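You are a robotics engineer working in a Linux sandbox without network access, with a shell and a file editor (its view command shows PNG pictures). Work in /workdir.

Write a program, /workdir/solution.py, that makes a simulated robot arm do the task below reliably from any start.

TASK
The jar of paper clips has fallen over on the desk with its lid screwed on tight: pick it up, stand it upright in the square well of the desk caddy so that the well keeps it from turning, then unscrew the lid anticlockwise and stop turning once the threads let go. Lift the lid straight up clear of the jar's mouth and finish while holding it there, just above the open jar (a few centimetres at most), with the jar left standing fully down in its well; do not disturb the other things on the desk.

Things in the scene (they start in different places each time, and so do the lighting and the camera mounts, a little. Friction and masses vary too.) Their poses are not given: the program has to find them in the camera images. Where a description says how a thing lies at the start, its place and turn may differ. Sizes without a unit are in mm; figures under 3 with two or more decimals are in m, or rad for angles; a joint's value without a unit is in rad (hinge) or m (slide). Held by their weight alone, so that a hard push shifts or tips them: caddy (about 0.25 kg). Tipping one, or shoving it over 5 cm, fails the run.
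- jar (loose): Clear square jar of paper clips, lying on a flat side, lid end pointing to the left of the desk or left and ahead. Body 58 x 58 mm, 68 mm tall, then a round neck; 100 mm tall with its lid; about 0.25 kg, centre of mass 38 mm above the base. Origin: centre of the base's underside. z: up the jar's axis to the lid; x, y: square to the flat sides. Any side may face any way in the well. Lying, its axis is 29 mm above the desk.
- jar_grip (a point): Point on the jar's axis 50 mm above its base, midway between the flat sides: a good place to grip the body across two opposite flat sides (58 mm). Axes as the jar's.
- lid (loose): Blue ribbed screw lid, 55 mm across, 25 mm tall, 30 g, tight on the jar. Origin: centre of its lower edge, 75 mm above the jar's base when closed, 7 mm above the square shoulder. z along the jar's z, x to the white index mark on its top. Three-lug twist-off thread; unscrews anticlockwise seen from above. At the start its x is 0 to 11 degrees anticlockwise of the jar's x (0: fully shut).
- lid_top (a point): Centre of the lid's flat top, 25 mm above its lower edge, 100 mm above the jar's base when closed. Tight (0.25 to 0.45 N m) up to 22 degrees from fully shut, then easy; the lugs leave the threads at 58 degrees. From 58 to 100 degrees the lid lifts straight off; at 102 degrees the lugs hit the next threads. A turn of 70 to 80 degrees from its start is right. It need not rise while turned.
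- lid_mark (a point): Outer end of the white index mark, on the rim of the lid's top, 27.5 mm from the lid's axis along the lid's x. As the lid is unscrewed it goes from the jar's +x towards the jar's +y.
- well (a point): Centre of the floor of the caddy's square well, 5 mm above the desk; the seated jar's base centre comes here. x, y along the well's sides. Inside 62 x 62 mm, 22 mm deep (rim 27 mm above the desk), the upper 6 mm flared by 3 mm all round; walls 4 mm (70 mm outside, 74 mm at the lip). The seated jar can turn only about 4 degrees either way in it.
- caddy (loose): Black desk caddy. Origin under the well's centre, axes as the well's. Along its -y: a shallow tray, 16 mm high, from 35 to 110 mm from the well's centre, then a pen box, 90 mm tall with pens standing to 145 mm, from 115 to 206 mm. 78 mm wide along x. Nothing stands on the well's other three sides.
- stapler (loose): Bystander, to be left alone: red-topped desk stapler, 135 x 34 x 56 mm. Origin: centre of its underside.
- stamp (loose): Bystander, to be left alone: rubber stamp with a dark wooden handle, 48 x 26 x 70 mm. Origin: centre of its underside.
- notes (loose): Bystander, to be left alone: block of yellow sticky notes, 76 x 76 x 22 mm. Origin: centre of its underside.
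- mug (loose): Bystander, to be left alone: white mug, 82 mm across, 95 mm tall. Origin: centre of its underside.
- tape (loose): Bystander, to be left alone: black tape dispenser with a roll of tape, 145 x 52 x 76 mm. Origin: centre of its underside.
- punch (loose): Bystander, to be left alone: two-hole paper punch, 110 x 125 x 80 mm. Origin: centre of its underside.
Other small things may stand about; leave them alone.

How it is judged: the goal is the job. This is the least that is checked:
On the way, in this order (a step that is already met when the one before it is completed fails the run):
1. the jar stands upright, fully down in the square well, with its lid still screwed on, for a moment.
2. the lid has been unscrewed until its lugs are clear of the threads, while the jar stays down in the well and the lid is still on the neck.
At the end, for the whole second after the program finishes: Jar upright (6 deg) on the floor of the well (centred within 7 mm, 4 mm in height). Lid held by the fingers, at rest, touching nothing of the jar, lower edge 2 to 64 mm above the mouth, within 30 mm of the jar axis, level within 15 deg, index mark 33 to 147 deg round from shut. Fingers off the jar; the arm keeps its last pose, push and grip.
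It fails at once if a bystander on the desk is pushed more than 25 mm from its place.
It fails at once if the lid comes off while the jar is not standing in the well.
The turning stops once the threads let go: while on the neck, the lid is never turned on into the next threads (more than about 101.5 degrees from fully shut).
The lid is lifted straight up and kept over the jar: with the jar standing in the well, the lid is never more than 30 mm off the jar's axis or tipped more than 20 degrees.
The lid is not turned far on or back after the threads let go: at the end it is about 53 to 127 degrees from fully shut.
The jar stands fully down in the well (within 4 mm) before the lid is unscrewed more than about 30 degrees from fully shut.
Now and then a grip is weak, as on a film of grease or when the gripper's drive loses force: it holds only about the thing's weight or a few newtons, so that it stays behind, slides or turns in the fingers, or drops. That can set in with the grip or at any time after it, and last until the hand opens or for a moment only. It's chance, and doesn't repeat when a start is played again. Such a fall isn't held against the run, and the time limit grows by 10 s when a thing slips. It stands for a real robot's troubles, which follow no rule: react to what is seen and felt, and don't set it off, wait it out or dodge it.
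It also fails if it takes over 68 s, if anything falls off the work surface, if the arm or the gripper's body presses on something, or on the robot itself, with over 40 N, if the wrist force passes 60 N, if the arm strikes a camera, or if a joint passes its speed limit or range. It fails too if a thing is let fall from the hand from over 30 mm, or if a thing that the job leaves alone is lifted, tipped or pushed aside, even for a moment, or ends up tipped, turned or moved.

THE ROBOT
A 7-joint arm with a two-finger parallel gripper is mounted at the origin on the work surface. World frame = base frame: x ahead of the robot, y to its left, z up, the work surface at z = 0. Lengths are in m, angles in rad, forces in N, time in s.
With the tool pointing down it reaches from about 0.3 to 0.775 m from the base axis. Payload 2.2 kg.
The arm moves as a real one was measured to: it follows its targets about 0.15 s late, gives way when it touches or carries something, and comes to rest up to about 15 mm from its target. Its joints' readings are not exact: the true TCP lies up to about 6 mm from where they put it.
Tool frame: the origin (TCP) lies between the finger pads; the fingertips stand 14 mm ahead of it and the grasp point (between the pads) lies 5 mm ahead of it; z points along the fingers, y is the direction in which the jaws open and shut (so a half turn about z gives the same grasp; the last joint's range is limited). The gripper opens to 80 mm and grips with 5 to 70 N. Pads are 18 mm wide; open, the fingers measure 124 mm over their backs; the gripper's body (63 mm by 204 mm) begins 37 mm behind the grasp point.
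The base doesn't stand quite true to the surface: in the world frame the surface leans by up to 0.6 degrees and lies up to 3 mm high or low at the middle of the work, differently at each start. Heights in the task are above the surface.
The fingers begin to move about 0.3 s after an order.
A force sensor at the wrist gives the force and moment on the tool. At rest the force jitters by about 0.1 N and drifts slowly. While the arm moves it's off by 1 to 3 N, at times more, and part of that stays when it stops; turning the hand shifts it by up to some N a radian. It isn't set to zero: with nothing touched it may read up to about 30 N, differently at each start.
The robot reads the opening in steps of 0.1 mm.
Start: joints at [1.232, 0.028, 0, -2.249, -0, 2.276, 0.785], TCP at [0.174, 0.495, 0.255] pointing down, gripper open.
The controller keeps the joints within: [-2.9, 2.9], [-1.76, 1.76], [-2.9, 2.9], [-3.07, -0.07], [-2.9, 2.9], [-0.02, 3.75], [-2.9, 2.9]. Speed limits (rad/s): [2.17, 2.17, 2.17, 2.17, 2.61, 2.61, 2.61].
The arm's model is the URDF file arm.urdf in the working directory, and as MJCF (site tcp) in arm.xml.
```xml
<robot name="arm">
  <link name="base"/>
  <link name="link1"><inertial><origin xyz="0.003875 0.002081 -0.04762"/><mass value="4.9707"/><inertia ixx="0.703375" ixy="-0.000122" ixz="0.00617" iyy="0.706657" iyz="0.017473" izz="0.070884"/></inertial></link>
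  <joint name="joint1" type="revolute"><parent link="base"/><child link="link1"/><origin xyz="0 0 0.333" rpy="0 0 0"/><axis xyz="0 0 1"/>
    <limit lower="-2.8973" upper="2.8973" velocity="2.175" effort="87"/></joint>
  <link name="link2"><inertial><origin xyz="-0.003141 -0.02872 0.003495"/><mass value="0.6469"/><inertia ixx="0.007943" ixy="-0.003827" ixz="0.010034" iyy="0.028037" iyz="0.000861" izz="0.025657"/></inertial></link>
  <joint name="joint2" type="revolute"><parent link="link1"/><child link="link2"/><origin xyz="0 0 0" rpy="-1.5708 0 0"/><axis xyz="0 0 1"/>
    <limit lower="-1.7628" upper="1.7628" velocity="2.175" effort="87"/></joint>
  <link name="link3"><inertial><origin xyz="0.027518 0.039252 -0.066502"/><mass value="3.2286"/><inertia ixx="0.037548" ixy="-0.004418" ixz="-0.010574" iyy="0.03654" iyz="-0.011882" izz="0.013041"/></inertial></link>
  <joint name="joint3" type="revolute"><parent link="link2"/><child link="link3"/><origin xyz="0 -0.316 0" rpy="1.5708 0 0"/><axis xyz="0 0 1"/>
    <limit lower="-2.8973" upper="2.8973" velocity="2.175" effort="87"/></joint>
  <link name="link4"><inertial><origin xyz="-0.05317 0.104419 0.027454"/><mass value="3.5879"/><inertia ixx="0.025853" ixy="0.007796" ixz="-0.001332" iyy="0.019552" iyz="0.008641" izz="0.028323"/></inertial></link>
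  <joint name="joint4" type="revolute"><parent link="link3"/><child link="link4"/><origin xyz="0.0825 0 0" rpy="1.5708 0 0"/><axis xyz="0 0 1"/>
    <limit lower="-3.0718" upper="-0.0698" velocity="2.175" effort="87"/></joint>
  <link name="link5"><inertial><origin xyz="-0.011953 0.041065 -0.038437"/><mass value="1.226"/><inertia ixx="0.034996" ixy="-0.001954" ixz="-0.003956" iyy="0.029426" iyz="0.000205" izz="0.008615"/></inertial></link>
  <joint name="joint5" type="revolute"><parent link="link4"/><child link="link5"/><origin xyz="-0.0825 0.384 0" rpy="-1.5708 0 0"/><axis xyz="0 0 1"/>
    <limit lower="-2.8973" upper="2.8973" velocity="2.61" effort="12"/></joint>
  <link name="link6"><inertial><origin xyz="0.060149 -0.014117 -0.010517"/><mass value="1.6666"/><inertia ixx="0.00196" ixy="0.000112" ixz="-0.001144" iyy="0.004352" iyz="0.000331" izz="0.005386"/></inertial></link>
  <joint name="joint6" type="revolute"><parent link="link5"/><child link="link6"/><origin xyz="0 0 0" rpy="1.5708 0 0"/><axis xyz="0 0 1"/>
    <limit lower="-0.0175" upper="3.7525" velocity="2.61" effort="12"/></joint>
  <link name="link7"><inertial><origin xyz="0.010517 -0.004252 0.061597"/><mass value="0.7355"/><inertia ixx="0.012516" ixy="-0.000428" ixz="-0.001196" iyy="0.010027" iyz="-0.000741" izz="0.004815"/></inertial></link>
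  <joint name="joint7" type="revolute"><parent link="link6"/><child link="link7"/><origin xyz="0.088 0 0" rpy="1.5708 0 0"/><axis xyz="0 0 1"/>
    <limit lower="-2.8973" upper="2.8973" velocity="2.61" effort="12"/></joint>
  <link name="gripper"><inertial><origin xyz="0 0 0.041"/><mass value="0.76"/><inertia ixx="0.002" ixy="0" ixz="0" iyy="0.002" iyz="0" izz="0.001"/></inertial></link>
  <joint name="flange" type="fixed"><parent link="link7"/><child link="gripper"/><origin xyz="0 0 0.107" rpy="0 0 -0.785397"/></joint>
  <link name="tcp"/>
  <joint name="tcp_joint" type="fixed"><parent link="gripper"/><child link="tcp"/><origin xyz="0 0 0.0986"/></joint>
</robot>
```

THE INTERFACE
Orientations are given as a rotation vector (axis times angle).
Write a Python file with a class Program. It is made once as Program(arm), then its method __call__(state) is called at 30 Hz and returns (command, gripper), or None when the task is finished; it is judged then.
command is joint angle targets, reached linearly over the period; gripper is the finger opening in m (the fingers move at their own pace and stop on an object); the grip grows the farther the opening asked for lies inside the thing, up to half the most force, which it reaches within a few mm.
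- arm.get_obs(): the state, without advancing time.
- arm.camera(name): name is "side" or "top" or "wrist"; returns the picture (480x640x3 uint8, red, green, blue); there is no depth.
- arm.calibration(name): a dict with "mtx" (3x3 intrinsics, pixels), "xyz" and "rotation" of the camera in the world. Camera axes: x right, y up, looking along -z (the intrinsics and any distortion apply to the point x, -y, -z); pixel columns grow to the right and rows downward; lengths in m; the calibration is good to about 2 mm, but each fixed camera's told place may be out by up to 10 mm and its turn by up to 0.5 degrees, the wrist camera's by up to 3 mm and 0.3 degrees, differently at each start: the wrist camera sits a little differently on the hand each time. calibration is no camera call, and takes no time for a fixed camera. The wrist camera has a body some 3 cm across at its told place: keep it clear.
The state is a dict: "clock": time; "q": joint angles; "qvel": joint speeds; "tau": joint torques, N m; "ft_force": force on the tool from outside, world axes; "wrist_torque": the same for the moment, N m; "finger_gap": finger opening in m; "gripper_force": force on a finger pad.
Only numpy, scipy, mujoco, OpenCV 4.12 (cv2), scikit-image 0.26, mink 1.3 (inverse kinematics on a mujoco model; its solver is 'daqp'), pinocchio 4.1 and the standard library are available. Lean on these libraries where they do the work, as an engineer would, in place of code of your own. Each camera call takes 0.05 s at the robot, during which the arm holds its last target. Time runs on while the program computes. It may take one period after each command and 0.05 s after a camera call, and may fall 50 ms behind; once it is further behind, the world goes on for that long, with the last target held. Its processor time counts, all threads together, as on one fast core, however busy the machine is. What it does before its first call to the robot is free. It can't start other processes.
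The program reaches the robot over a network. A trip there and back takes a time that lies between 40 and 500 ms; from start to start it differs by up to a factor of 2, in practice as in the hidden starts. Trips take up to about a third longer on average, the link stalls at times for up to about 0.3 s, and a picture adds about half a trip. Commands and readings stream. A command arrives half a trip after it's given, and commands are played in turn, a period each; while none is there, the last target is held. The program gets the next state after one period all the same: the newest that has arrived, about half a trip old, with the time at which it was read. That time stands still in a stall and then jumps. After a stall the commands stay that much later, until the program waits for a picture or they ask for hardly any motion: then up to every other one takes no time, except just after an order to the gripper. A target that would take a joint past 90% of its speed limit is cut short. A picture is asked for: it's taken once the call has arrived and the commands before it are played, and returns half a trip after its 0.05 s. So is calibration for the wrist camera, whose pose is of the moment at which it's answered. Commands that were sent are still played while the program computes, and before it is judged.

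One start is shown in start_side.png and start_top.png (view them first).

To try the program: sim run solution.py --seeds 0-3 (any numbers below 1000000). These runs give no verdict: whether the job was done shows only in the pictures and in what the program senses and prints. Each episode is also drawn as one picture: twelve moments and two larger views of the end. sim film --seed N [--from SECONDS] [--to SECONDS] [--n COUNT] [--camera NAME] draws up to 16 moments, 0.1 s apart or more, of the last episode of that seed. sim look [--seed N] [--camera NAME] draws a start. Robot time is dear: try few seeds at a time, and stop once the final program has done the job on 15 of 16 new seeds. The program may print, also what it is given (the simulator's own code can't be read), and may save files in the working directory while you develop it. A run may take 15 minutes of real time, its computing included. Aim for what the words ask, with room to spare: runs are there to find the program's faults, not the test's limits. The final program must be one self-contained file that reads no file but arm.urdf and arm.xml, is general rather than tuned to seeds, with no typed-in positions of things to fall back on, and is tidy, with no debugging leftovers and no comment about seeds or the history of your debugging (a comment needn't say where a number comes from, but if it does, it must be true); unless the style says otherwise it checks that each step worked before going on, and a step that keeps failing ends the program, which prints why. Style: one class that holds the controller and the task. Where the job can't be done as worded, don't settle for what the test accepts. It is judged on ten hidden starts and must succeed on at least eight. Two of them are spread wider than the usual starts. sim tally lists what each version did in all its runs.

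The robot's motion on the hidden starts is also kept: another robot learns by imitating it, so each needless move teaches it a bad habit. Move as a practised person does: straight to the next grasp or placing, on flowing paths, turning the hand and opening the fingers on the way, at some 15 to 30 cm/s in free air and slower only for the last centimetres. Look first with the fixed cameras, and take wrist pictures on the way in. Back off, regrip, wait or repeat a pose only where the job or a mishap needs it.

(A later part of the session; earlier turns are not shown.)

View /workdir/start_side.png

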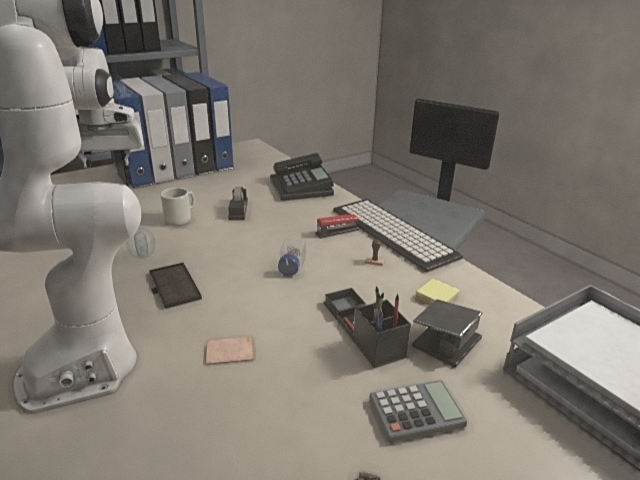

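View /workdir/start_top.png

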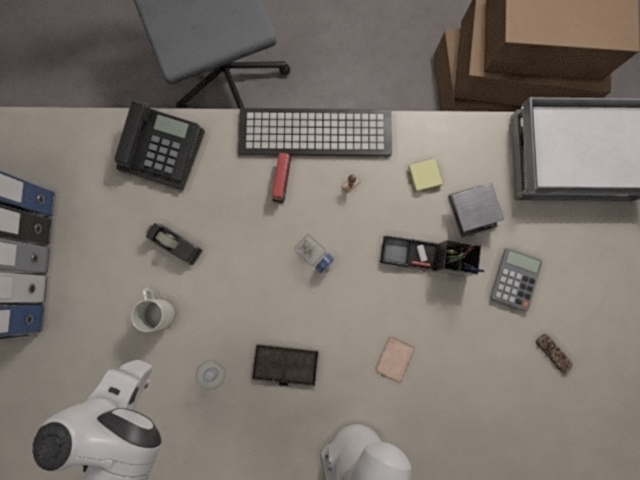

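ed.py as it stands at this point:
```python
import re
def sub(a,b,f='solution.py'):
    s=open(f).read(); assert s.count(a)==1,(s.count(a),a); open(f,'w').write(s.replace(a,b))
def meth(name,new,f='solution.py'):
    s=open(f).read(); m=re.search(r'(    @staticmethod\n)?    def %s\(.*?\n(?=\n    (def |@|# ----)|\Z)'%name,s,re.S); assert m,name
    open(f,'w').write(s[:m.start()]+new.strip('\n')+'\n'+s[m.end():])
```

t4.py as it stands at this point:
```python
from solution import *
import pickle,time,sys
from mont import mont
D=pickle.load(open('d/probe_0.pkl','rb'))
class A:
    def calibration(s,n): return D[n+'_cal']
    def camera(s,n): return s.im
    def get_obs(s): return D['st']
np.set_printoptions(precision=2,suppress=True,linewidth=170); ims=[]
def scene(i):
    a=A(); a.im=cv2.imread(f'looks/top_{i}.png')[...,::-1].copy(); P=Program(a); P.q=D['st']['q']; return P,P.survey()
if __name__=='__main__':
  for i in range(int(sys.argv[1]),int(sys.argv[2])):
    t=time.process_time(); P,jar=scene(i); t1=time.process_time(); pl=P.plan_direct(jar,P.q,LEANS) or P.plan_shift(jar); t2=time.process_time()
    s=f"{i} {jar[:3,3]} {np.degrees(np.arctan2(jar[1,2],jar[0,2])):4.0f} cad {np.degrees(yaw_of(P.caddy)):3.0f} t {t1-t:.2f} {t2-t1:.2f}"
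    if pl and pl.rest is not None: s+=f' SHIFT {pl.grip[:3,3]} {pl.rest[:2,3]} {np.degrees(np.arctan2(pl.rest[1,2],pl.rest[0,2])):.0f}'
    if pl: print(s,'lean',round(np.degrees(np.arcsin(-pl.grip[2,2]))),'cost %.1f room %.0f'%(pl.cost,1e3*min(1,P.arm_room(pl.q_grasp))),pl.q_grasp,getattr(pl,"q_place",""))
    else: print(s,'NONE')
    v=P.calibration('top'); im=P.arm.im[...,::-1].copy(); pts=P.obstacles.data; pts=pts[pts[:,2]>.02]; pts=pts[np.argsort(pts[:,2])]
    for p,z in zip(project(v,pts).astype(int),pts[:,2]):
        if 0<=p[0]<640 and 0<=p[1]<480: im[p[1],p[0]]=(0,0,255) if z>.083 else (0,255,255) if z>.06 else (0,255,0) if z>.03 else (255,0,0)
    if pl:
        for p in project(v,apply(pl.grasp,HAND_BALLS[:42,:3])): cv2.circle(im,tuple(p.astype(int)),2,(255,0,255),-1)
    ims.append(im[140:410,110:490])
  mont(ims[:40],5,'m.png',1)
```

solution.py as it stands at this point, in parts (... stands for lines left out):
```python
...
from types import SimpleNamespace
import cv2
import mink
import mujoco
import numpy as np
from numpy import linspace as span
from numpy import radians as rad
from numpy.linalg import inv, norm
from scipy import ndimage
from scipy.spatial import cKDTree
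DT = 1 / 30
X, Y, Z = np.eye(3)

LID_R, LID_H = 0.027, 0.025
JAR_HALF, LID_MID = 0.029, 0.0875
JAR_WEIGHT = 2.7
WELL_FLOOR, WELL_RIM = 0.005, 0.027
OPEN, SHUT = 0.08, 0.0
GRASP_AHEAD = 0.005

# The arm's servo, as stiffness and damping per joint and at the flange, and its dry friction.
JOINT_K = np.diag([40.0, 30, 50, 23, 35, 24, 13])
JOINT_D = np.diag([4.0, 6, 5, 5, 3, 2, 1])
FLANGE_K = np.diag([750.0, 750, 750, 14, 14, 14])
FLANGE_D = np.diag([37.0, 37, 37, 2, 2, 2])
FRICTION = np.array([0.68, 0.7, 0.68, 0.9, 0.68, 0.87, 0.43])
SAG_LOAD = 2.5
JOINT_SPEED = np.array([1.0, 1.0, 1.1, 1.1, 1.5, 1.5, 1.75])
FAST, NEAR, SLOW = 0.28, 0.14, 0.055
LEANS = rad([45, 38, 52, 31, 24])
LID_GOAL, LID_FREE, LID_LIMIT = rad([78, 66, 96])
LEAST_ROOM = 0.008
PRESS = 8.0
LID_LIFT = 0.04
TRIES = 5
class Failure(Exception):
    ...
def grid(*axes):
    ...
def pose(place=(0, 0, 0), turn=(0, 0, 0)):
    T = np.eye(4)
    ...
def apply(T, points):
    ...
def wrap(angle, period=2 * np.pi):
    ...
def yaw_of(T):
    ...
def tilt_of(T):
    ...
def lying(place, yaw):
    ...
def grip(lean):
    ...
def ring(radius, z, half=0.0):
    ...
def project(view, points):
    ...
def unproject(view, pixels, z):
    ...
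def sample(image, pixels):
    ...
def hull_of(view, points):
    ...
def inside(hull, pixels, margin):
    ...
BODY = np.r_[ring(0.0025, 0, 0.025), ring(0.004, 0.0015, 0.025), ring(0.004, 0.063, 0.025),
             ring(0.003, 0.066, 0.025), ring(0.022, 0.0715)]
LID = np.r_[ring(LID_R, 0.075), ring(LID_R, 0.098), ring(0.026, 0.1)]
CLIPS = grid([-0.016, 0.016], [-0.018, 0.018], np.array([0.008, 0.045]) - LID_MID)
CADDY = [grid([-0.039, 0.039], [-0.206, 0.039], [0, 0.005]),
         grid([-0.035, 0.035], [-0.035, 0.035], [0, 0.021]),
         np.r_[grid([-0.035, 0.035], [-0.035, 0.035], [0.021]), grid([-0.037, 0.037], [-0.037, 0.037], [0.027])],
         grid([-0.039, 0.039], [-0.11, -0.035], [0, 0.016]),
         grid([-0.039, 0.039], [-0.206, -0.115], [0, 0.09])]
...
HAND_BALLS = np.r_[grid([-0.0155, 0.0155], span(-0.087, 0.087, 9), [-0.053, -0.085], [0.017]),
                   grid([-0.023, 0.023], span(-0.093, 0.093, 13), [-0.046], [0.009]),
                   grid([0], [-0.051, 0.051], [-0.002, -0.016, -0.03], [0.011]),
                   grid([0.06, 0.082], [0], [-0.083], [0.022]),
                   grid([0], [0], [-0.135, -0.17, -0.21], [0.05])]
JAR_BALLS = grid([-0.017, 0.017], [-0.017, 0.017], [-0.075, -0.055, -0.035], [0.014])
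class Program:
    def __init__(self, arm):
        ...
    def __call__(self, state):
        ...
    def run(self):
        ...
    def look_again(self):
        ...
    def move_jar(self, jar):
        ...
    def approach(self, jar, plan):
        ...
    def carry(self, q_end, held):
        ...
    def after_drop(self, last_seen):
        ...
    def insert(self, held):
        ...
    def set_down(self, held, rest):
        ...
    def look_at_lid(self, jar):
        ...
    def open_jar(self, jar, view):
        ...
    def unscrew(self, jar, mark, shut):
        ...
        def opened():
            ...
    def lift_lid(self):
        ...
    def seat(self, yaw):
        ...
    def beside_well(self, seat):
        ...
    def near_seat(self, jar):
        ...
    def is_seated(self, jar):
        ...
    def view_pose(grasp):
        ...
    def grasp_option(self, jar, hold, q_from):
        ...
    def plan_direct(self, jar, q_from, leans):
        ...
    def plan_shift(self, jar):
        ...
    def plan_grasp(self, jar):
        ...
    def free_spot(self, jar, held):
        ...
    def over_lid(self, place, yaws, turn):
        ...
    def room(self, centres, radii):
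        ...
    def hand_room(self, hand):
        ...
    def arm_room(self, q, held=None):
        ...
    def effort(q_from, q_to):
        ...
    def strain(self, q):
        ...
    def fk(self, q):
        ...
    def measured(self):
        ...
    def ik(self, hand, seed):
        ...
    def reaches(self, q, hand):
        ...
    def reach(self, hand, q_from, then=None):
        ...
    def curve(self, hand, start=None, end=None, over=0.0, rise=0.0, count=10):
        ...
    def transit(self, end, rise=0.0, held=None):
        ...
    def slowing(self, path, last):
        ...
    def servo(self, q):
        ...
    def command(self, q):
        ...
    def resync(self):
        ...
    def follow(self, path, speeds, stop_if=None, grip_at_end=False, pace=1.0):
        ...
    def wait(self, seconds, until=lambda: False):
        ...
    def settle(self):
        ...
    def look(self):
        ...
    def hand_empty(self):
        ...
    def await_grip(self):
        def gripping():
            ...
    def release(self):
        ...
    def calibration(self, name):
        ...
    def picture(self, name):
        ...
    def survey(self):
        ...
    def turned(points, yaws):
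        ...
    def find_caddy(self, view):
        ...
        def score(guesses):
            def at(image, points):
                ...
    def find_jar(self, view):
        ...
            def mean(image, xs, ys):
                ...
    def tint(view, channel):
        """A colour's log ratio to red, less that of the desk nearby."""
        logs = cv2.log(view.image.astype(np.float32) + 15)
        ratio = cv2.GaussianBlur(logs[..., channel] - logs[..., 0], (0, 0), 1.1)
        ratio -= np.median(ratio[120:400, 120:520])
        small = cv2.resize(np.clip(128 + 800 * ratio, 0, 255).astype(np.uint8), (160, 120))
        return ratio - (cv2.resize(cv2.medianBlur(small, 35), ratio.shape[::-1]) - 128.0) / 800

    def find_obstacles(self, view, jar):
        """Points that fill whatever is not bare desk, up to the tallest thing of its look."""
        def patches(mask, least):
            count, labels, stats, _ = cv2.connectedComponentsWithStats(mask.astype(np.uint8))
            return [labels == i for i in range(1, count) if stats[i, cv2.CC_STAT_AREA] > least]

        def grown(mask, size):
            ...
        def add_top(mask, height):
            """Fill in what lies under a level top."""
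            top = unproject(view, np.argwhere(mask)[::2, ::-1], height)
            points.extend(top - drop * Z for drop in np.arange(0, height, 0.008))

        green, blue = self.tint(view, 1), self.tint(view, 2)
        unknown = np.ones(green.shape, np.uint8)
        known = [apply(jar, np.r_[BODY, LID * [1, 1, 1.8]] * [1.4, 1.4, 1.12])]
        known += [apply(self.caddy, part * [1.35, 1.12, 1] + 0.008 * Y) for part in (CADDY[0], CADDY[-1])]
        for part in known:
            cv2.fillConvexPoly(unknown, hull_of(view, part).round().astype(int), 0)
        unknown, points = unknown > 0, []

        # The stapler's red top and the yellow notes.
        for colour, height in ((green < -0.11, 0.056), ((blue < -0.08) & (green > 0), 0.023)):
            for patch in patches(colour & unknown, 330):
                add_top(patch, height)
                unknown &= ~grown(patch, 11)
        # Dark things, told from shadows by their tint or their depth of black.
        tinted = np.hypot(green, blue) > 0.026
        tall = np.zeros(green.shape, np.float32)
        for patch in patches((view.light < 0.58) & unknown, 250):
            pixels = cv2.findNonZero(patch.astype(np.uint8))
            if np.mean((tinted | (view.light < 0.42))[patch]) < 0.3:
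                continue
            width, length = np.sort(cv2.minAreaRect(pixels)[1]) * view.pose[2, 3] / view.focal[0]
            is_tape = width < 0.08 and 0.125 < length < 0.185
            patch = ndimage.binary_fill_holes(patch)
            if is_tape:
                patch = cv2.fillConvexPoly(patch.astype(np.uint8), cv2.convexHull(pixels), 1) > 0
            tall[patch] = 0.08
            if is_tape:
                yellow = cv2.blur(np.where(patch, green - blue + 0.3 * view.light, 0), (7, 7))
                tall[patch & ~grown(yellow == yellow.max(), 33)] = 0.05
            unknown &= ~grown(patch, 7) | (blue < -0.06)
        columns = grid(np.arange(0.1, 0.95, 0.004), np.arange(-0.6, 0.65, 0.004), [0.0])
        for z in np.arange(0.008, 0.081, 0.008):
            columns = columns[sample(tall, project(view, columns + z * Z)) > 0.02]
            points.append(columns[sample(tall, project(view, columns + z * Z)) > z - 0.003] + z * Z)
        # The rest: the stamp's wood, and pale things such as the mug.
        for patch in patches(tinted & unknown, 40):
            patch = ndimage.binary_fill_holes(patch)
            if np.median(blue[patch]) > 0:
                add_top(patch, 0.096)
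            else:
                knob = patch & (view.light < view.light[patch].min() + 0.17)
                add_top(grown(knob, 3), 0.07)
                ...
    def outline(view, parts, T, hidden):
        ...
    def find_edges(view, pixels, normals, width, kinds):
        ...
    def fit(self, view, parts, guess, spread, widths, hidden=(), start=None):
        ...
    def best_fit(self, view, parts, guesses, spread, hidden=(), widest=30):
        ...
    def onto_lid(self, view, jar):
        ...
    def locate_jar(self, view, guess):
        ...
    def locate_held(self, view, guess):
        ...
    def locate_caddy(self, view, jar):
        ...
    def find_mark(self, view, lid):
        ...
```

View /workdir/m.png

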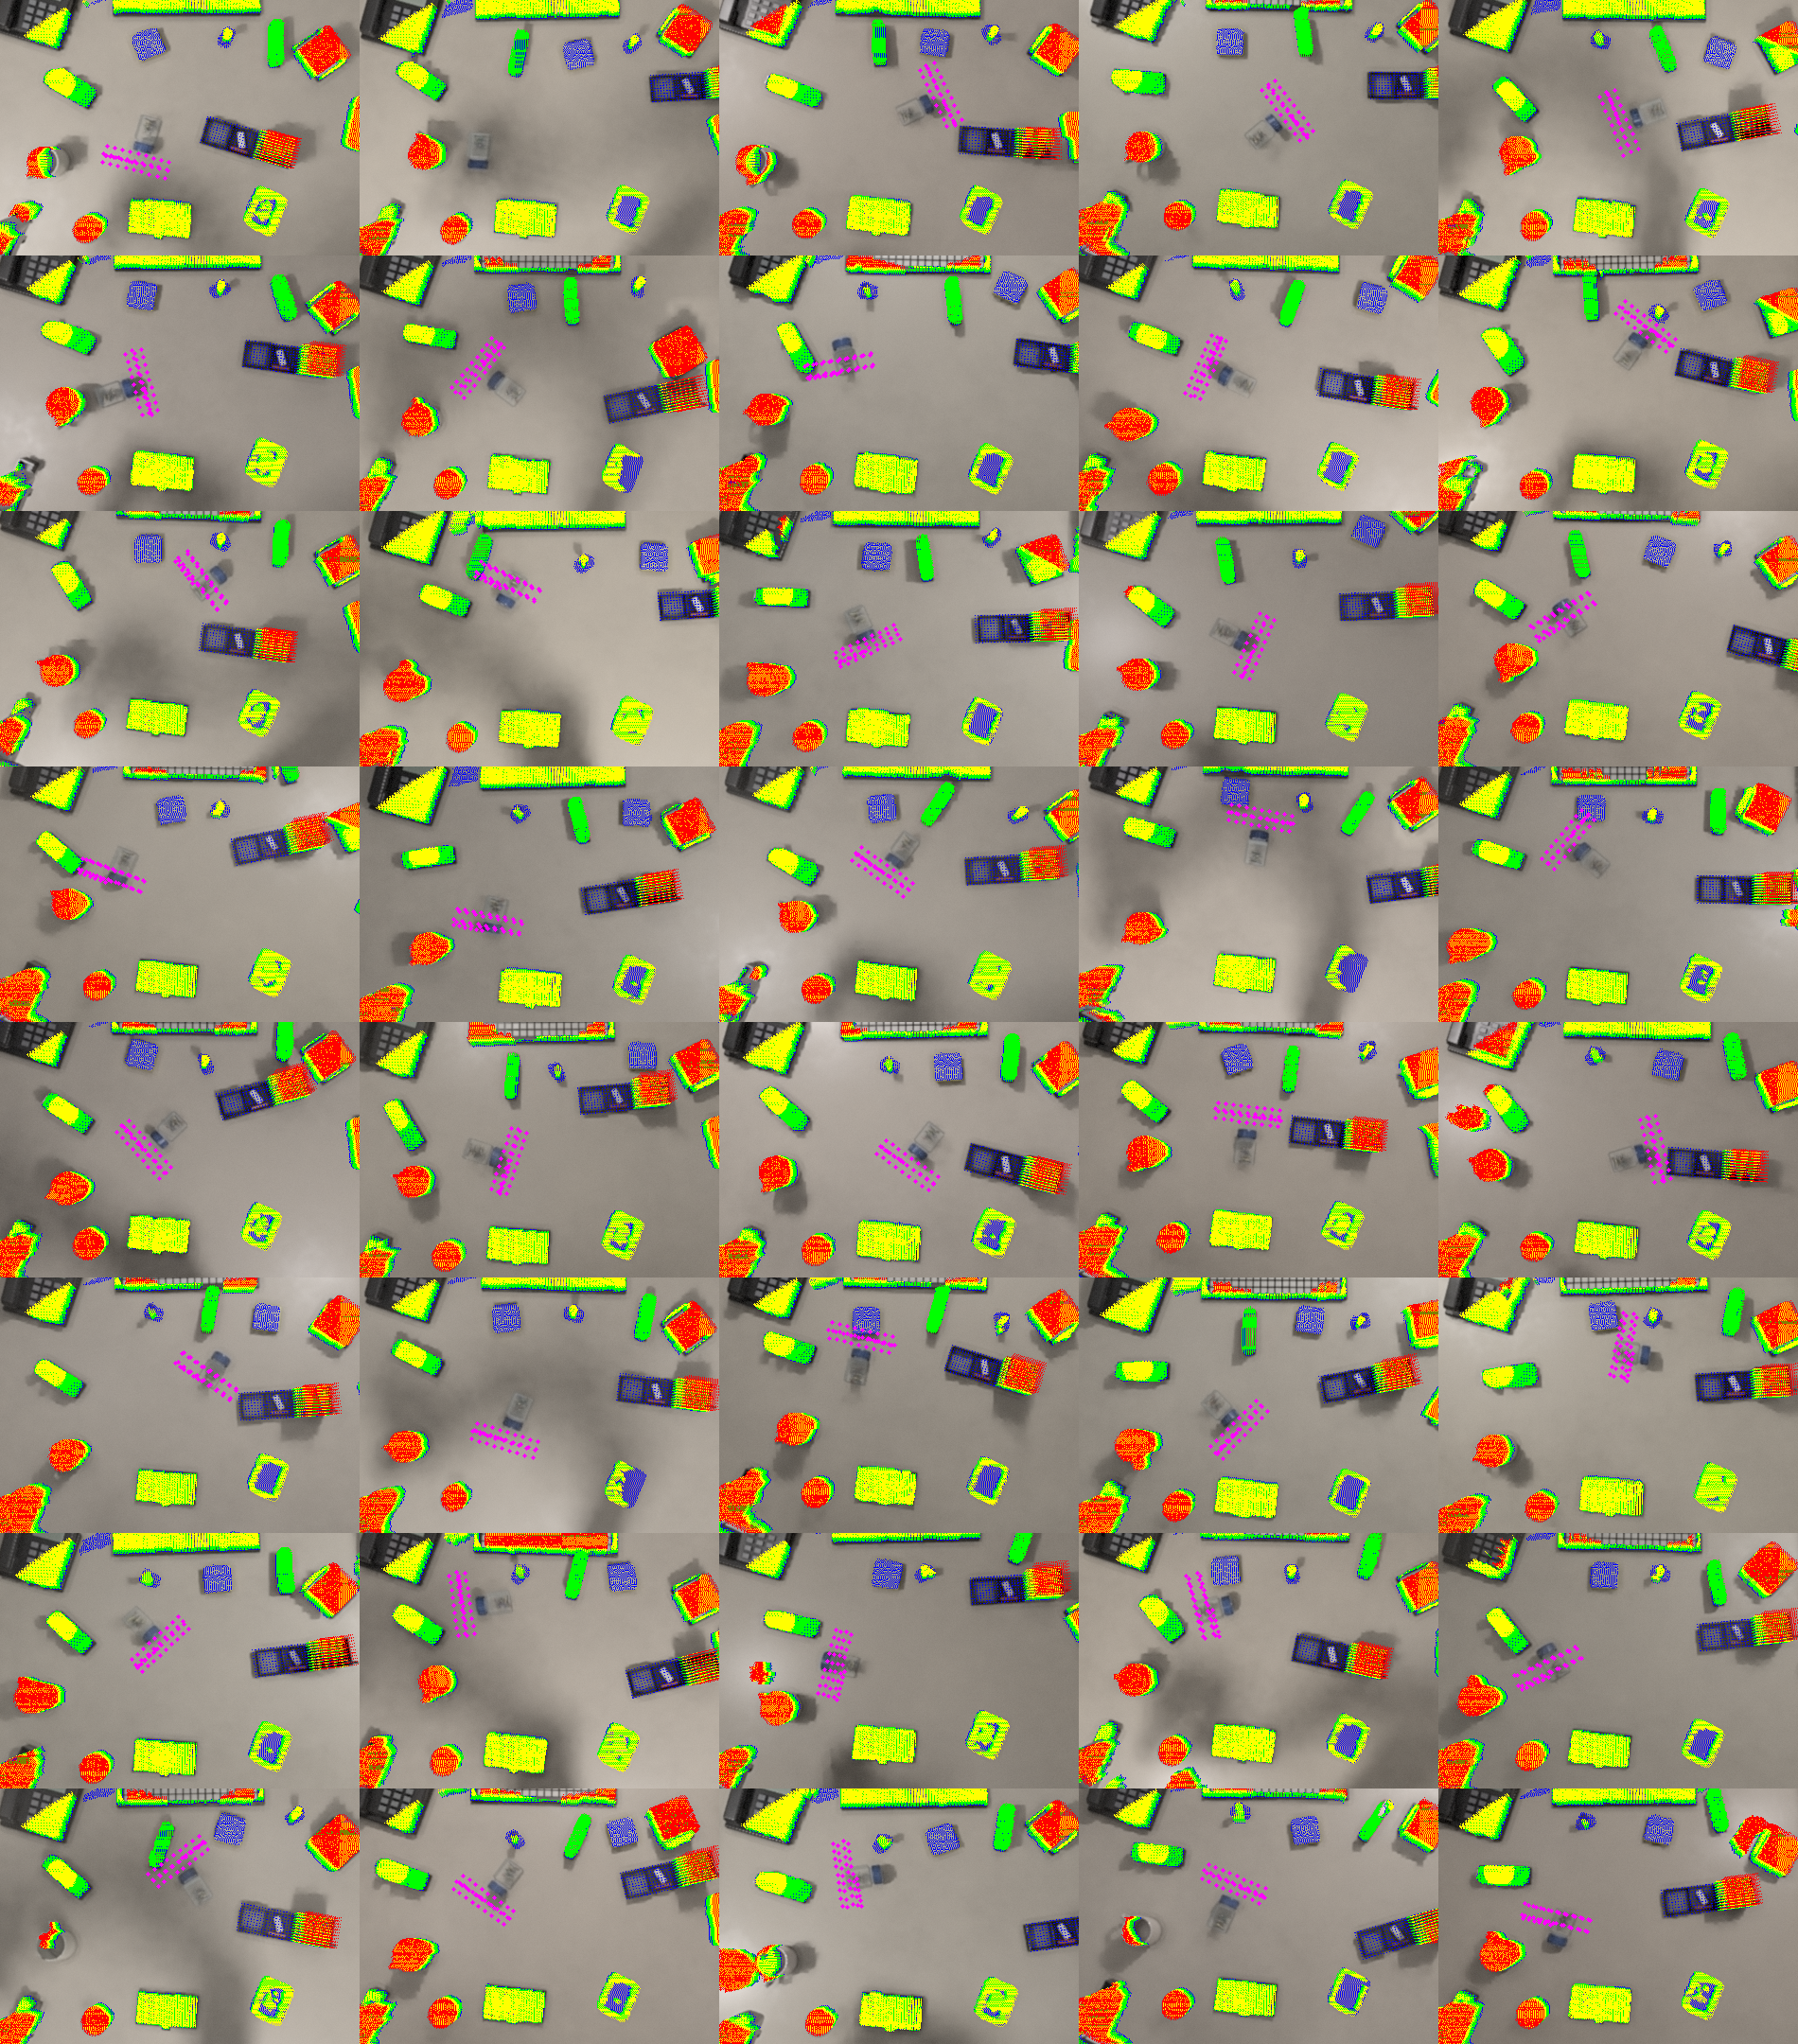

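```bash
cd /workdir; python - <<'E'
from ed import *
sub('''    def find_obstacles(''','''    def find_mug(self, view):
        """Points that fill the mug: the best ring of its rim's size, and the handle beside it."""
        tone = cv2.GaussianBlur(np.log(view.image.astype(np.float32).mean(2) + 15), (0, 0), 0.7)
        radius = MUG_R * view.focal[0] / (view.pose[2, 3] - MUG_H)
        bearings = rad(np.arange(0, 360, 10))
        spokes = np.c_[np.cos(bearings), np.sin(bearings)]
        votes = np.zeros_like(tone)
        for spoke in spokes:
            def shifted(distance):
                return cv2.warpAffine(tone, np.c_[np.eye(2), -distance * spoke], tone.shape[::-1])

            rim = shifted(radius - 0.8)
            votes += np.clip(rim - shifted(radius - 3.3), -0.1, 0.1) + np.clip(rim - shifted(radius + 1.7), -0.03, 0.06)
        pixels = np.argwhere(votes > 0.02 * len(spokes))[:, ::-1]
        tops = unproject(view, pixels, MUG_H)
        near = (tops[:, 0] > 0.22) & (norm(tops[:, :2], axis=1) < 0.95)
        if not near.any():
            return np.empty((0, 3))
        base = tops[near][votes[pixels[near, 1], pixels[near, 0]].argmax()] * [1, 1, 0]
        ridge = tone - cv2.GaussianBlur(tone, (0, 0), 2.5)
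        handle = grid(span(0.05, 0.064, 4), [0], [0.075])
        side = bearings[sample(ridge, project(view, base + self.turned(handle, bearings))).mean(1).argmax()]
        body = self.turned(grid([0.02, MUG_R], [0], span(0, MUG_H, 13)), bearings).reshape(-1, 3)
        handle = grid(span(MUG_R, 0.07, 5), [-0.008, 0.008], span(0.015, 0.085, 9))
        return base + np.r_[body, apply(pose(turn=Z * side), handle)]

    def find_obstacles(''')
sub('''        for part in known:
            cv2.fillConvexPoly(unknown, hull_of(view, part).round().astype(int), 0)
        unknown, points = unknown > 0, []
''','''        points = [self.find_mug(view)]
        for part in known + points:
            if len(part):
                cv2.fillConvexPoly(unknown, hull_of(view, part).round().astype(int), 0)
        unknown = ~grown(unknown == 0, 3)
''')
sub('''        # The rest: the stamp's wood, and pale things such as the mug.
''','''        # The rest, unless it is soft-edged glare: pale things, and the stamp's wood.
        edges = cv2.morphologyEx(view.tones[..., 0], cv2.MORPH_GRADIENT, np.ones((3, 3)))
''')
sub('''            if np.median(blue[patch]) > 0:
                add_top(patch, 0.096)
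''','''            if np.mean(edges[patch] > 0.06) < 0.15:
                continue
            if np.median(blue[patch]) > 0:
                add_top(patch, MUG_H if patch.sum() > 150 else 0.03)
''')
sub("OPEN, SHUT","MUG_R, MUG_H = 0.041, 0.095\nOPEN, SHUT")
E
cat > t5.py <<'E'
from t4 import *
ims=[]
for i in range(80):
    a=A(); a.im=cv2.imread(f'looks/top_{i}.png')[...,::-1].copy(); P=Program(a); v=P.picture('top'); pts=P.find_mug(v)
    if not len(pts): print('none',i); continue
    px=project(v,pts[pts[:,2]>.084]); c=project(v,pts[:936].mean(0)).astype(int); o=c-40
    im=cv2.resize(a.im[o[1]:o[1]+80,o[0]:o[0]+80,::-1],None,fx=2.4,fy=2.4,interpolation=cv2.INTER_CUBIC)
    for p in np.r_[project(v,pts[:936][25::26]),project(v,pts[936:][8::9])]: cv2.circle(im,tuple(((p-o+.5)*2.4).astype(int)),1,(0,0,255),-1)
    ims.append(im)
mont(ims,10,'m2.png')
E
python t5.py; python t4.py 0 80 > o.txt; grep -c NONE o.txt; grep -c SHIFT o.txt; grep -E "NONE|SHIFT|lean (24|31)" o.txt | cut -c1-130
```

View /workdir/m2.png

```text
1
18
1 [0.37 0.34 0.03]  177 cad   2 t 0.70 0.04 NONE
7 [0.59 0.33 0.03]    9 cad  -8 t 0.72 0.09 SHIFT [ 0.01  0.   -0.06] [0.53 0.28] -16 lean -14 cost 0.5 room 23 [ 0.77  0.63 -0.21
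9 [0.59 0.1  0.03]  -39 cad -14 t 0.68 0.02 lean 31 cost 4.5 room 21 [-0.09  0.83  0.19 -1.61  0.24  2.02 -1.76] [ 0.03  0.54  0.2
10 [0.65 0.04 0.03]  -54 cad  -9 t 0.65 0.15 SHIFT [ 0.01  0.   -0.06] [0.58 0.15] -29 lean 0 cost 0.8 room 57 [ 0.6   0.74 -0.46 
11 [0.58 0.26 0.03]  153 cad   2 t 0.63 0.10 SHIFT [ 0.01  0.   -0.04] [0.55 0.24] 178 lean 0 cost 0.8 room 24 [ 0.7   0.8  -0.36 
12 [0.48 0.26 0.03] -156 cad   0 t 0.66 0.06 lean 31 cost 3.9 room 38 [ 0.63  0.63 -0.13 -2.45 -0.03  3.61  0.94] [ 0.94  0.49 -0.
14 [0.57 0.32 0.03]   30 cad -17 t 0.71 0.11 SHIFT [ 0.01  0.   -0.06] [0.51 0.29] 30 lean 0 cost 0.5 room 35 [ 0.75  0.61 -0.22 -
15 [0.52 0.34 0.03]  159 cad  10 t 0.73 0.09 SHIFT [0. 0. 0.] [0.52 0.29] -176 lean 0 cost 0.6 room 26 [ 0.85  0.71 -0.26 -1.91  0
16 [0.38 0.3  0.03]  168 cad   8 t 0.64 0.02 lean 31 cost 6.4 room 10 [ 1.71  0.74 -0.85 -2.57 -0.11  3.29  2.17] [ 1.64  0.78 -1.
18 [0.64 0.16 0.03]  -12 cad   6 t 0.67 0.05 lean 31 cost 4.9 room 35 [ 0.13  1.11  0.09 -1.06  0.12  1.67 -2.01] [-0.04  0.29 -0.
19 [0.6  0.27 0.03]   51 cad  -2 t 0.69 0.04 lean 31 cost 5.3 room 25 [ 0.25  1.11  0.37 -1.11 -0.52  1.63 -2.55] [-0.1   0.35  0.
25 [0.6  0.04 0.03]  -36 cad   2 t 0.67 0.08 SHIFT [ 0.01  0.   -0.06] [ 0.59 -0.  ] -61 lean -14 cost 0.6 room 41 [ 0.62  0.57 -0
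27 [0.62 0.27 0.03]  -15 cad -18 t 0.77 0.04 lean 31 cost 4.4 room 27 [ 0.25  1.13  0.13 -1.03  0.18  1.7  -1.83] [ 0.95  1.02 -0.
29 [0.61 0.08 0.03] -102 cad   1 t 0.72 0.09 SHIFT [ 0.01  0.   -0.04] [0.58 0.08] -102 lean -14 cost 0.8 room 28 [ 0.6   0.78 -0.
32 [0.47 0.37 0.03]   75 cad   2 t 0.67 0.12 SHIFT [ 0.01  0.   -0.06] [0.46 0.33] 50 lean 14 cost 0.5 room 61 [ 0.89  0.59 -0.26 
33 [0.63 0.25 0.03]  -75 cad -14 t 0.72 0.13 SHIFT [ 0.01  0.   -0.06] [0.55 0.22] -100 lean 0 cost 0.9 room 29 [ 0.46  0.82 -0.  
34 [0.51 0.37 0.03]   24 cad   5 t 0.75 0.12 SHIFT [ 0.01  0.   -0.06] [0.51 0.29] -1 lean 0 cost 0.4 room 65 [ 0.85  0.55 -0.18 -
35 [0.59 0.14 0.03]   36 cad -13 t 0.61 0.03 lean 31 cost 6.6 room 14 [-0.01  0.94  0.39 -1.44 -0.48  1.77 -2.44] [-0.    0.41  0.
37 [0.59 0.22 0.03]  -81 cad   7 t 0.75 0.13 SHIFT [ 0.01  0.   -0.06] [0.54 0.22] -106 lean -14 cost 0.8 room 41 [ 0.62  0.76 -0.
39 [0.4  0.33 0.03]  165 cad   6 t 0.74 0.12 SHIFT [0. 0. 0.] [0.43 0.32] -170 lean -14 cost 0.5 room 24 [ 0.87  0.55 -0.2  -2.15 
40 [0.6  0.06 0.03]  -96 cad  11 t 0.67 0.14 SHIFT [ 0.01  0.   -0.06] [0.56 0.07] -121 lean -14 cost 2.1 room 15 [ 0.62  0.73 -0.
41 [0.66 0.27 0.03]   36 cad  -9 t 0.71 0.09 SHIFT [ 0.01  0.   -0.06] [0.54 0.26] 86 lean -14 cost 0.7 room 34 [ 0.66  0.72 -0.26
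45 [0.61 0.18 0.03]   66 cad  11 t 0.68 0.01 lean 24 cost 9.3 room 10 [ 1.11  1.22 -0.99 -1.51  0.69  1.95  2.79] [ 1.06  0.44 -0.
49 [0.62 0.15 0.03]  -57 cad   6 t 0.84 0.10 SHIFT [ 0.01  0.   -0.04] [0.57 0.15] -82 lean 0 cost 0.8 room 32 [ 0.73  0.73 -0.43 
56 [0.57 0.18 0.03]   93 cad   3 t 0.69 0.15 SHIFT [ 0.01  0.   -0.04] [0.54 0.18] 93 lean 14 cost 0.8 room 30 [ 0.67  0.64 -0.39 
61 [0.49 0.33 0.03]  141 cad   2 t 0.76 0.02 lean 31 cost 5.8 room 12 [ 1.48  0.86 -0.77 -2.1   0.04  2.79  2.34] [ 0.97  0.46 -0.
65 [0.51 0.01 0.03]  -48 cad -19 t 0.75 0.03 lean 31 cost 4.5 room 21 [-0.3   0.62  0.22 -2.02  0.28  2.21 -1.83] [-0.12  0.48  0.
68 [0.63 0.14 0.03]    3 cad  -6 t 0.62 0.10 SHIFT [ 0.01  0.   -0.06] [0.56 0.13] -22 lean -14 cost 0.6 room 51 [ 0.64  0.6  -0.3
70 [0.61 0.28 0.03]   12 cad  -7 t 0.60 0.04 lean 24 cost 6.7 room 69 [ 0.39  1.05  0.04 -1.15  0.05  1.79 -2.18] [ 1.31  0.96 -1.
71 [0.53 0.33 0.03]   24 cad  -9 t 0.59 0.13 SHIFT [ 0.01  0.   -0.06] [0.5  0.31] -1 lean 0 cost 0.4 room 75 [ 0.79  0.55 -0.2  -
72 [0.66 0.01 0.03]  -12 cad  -8 t 0.82 0.02 lean 31 cost 5.0 room 23 [-0.04  1.14  0.04 -1.    0.06  1.61 -2.17] [ 0.03  0.4   0.
76 [0.62 0.29 0.03]   72 cad -17 t 0.74 0.04 lean 31 cost 5.9 room 22 [ 0.23  1.21  0.56 -1.02 -0.85  1.59 -2.77] [ 0.11  0.72  0.
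```

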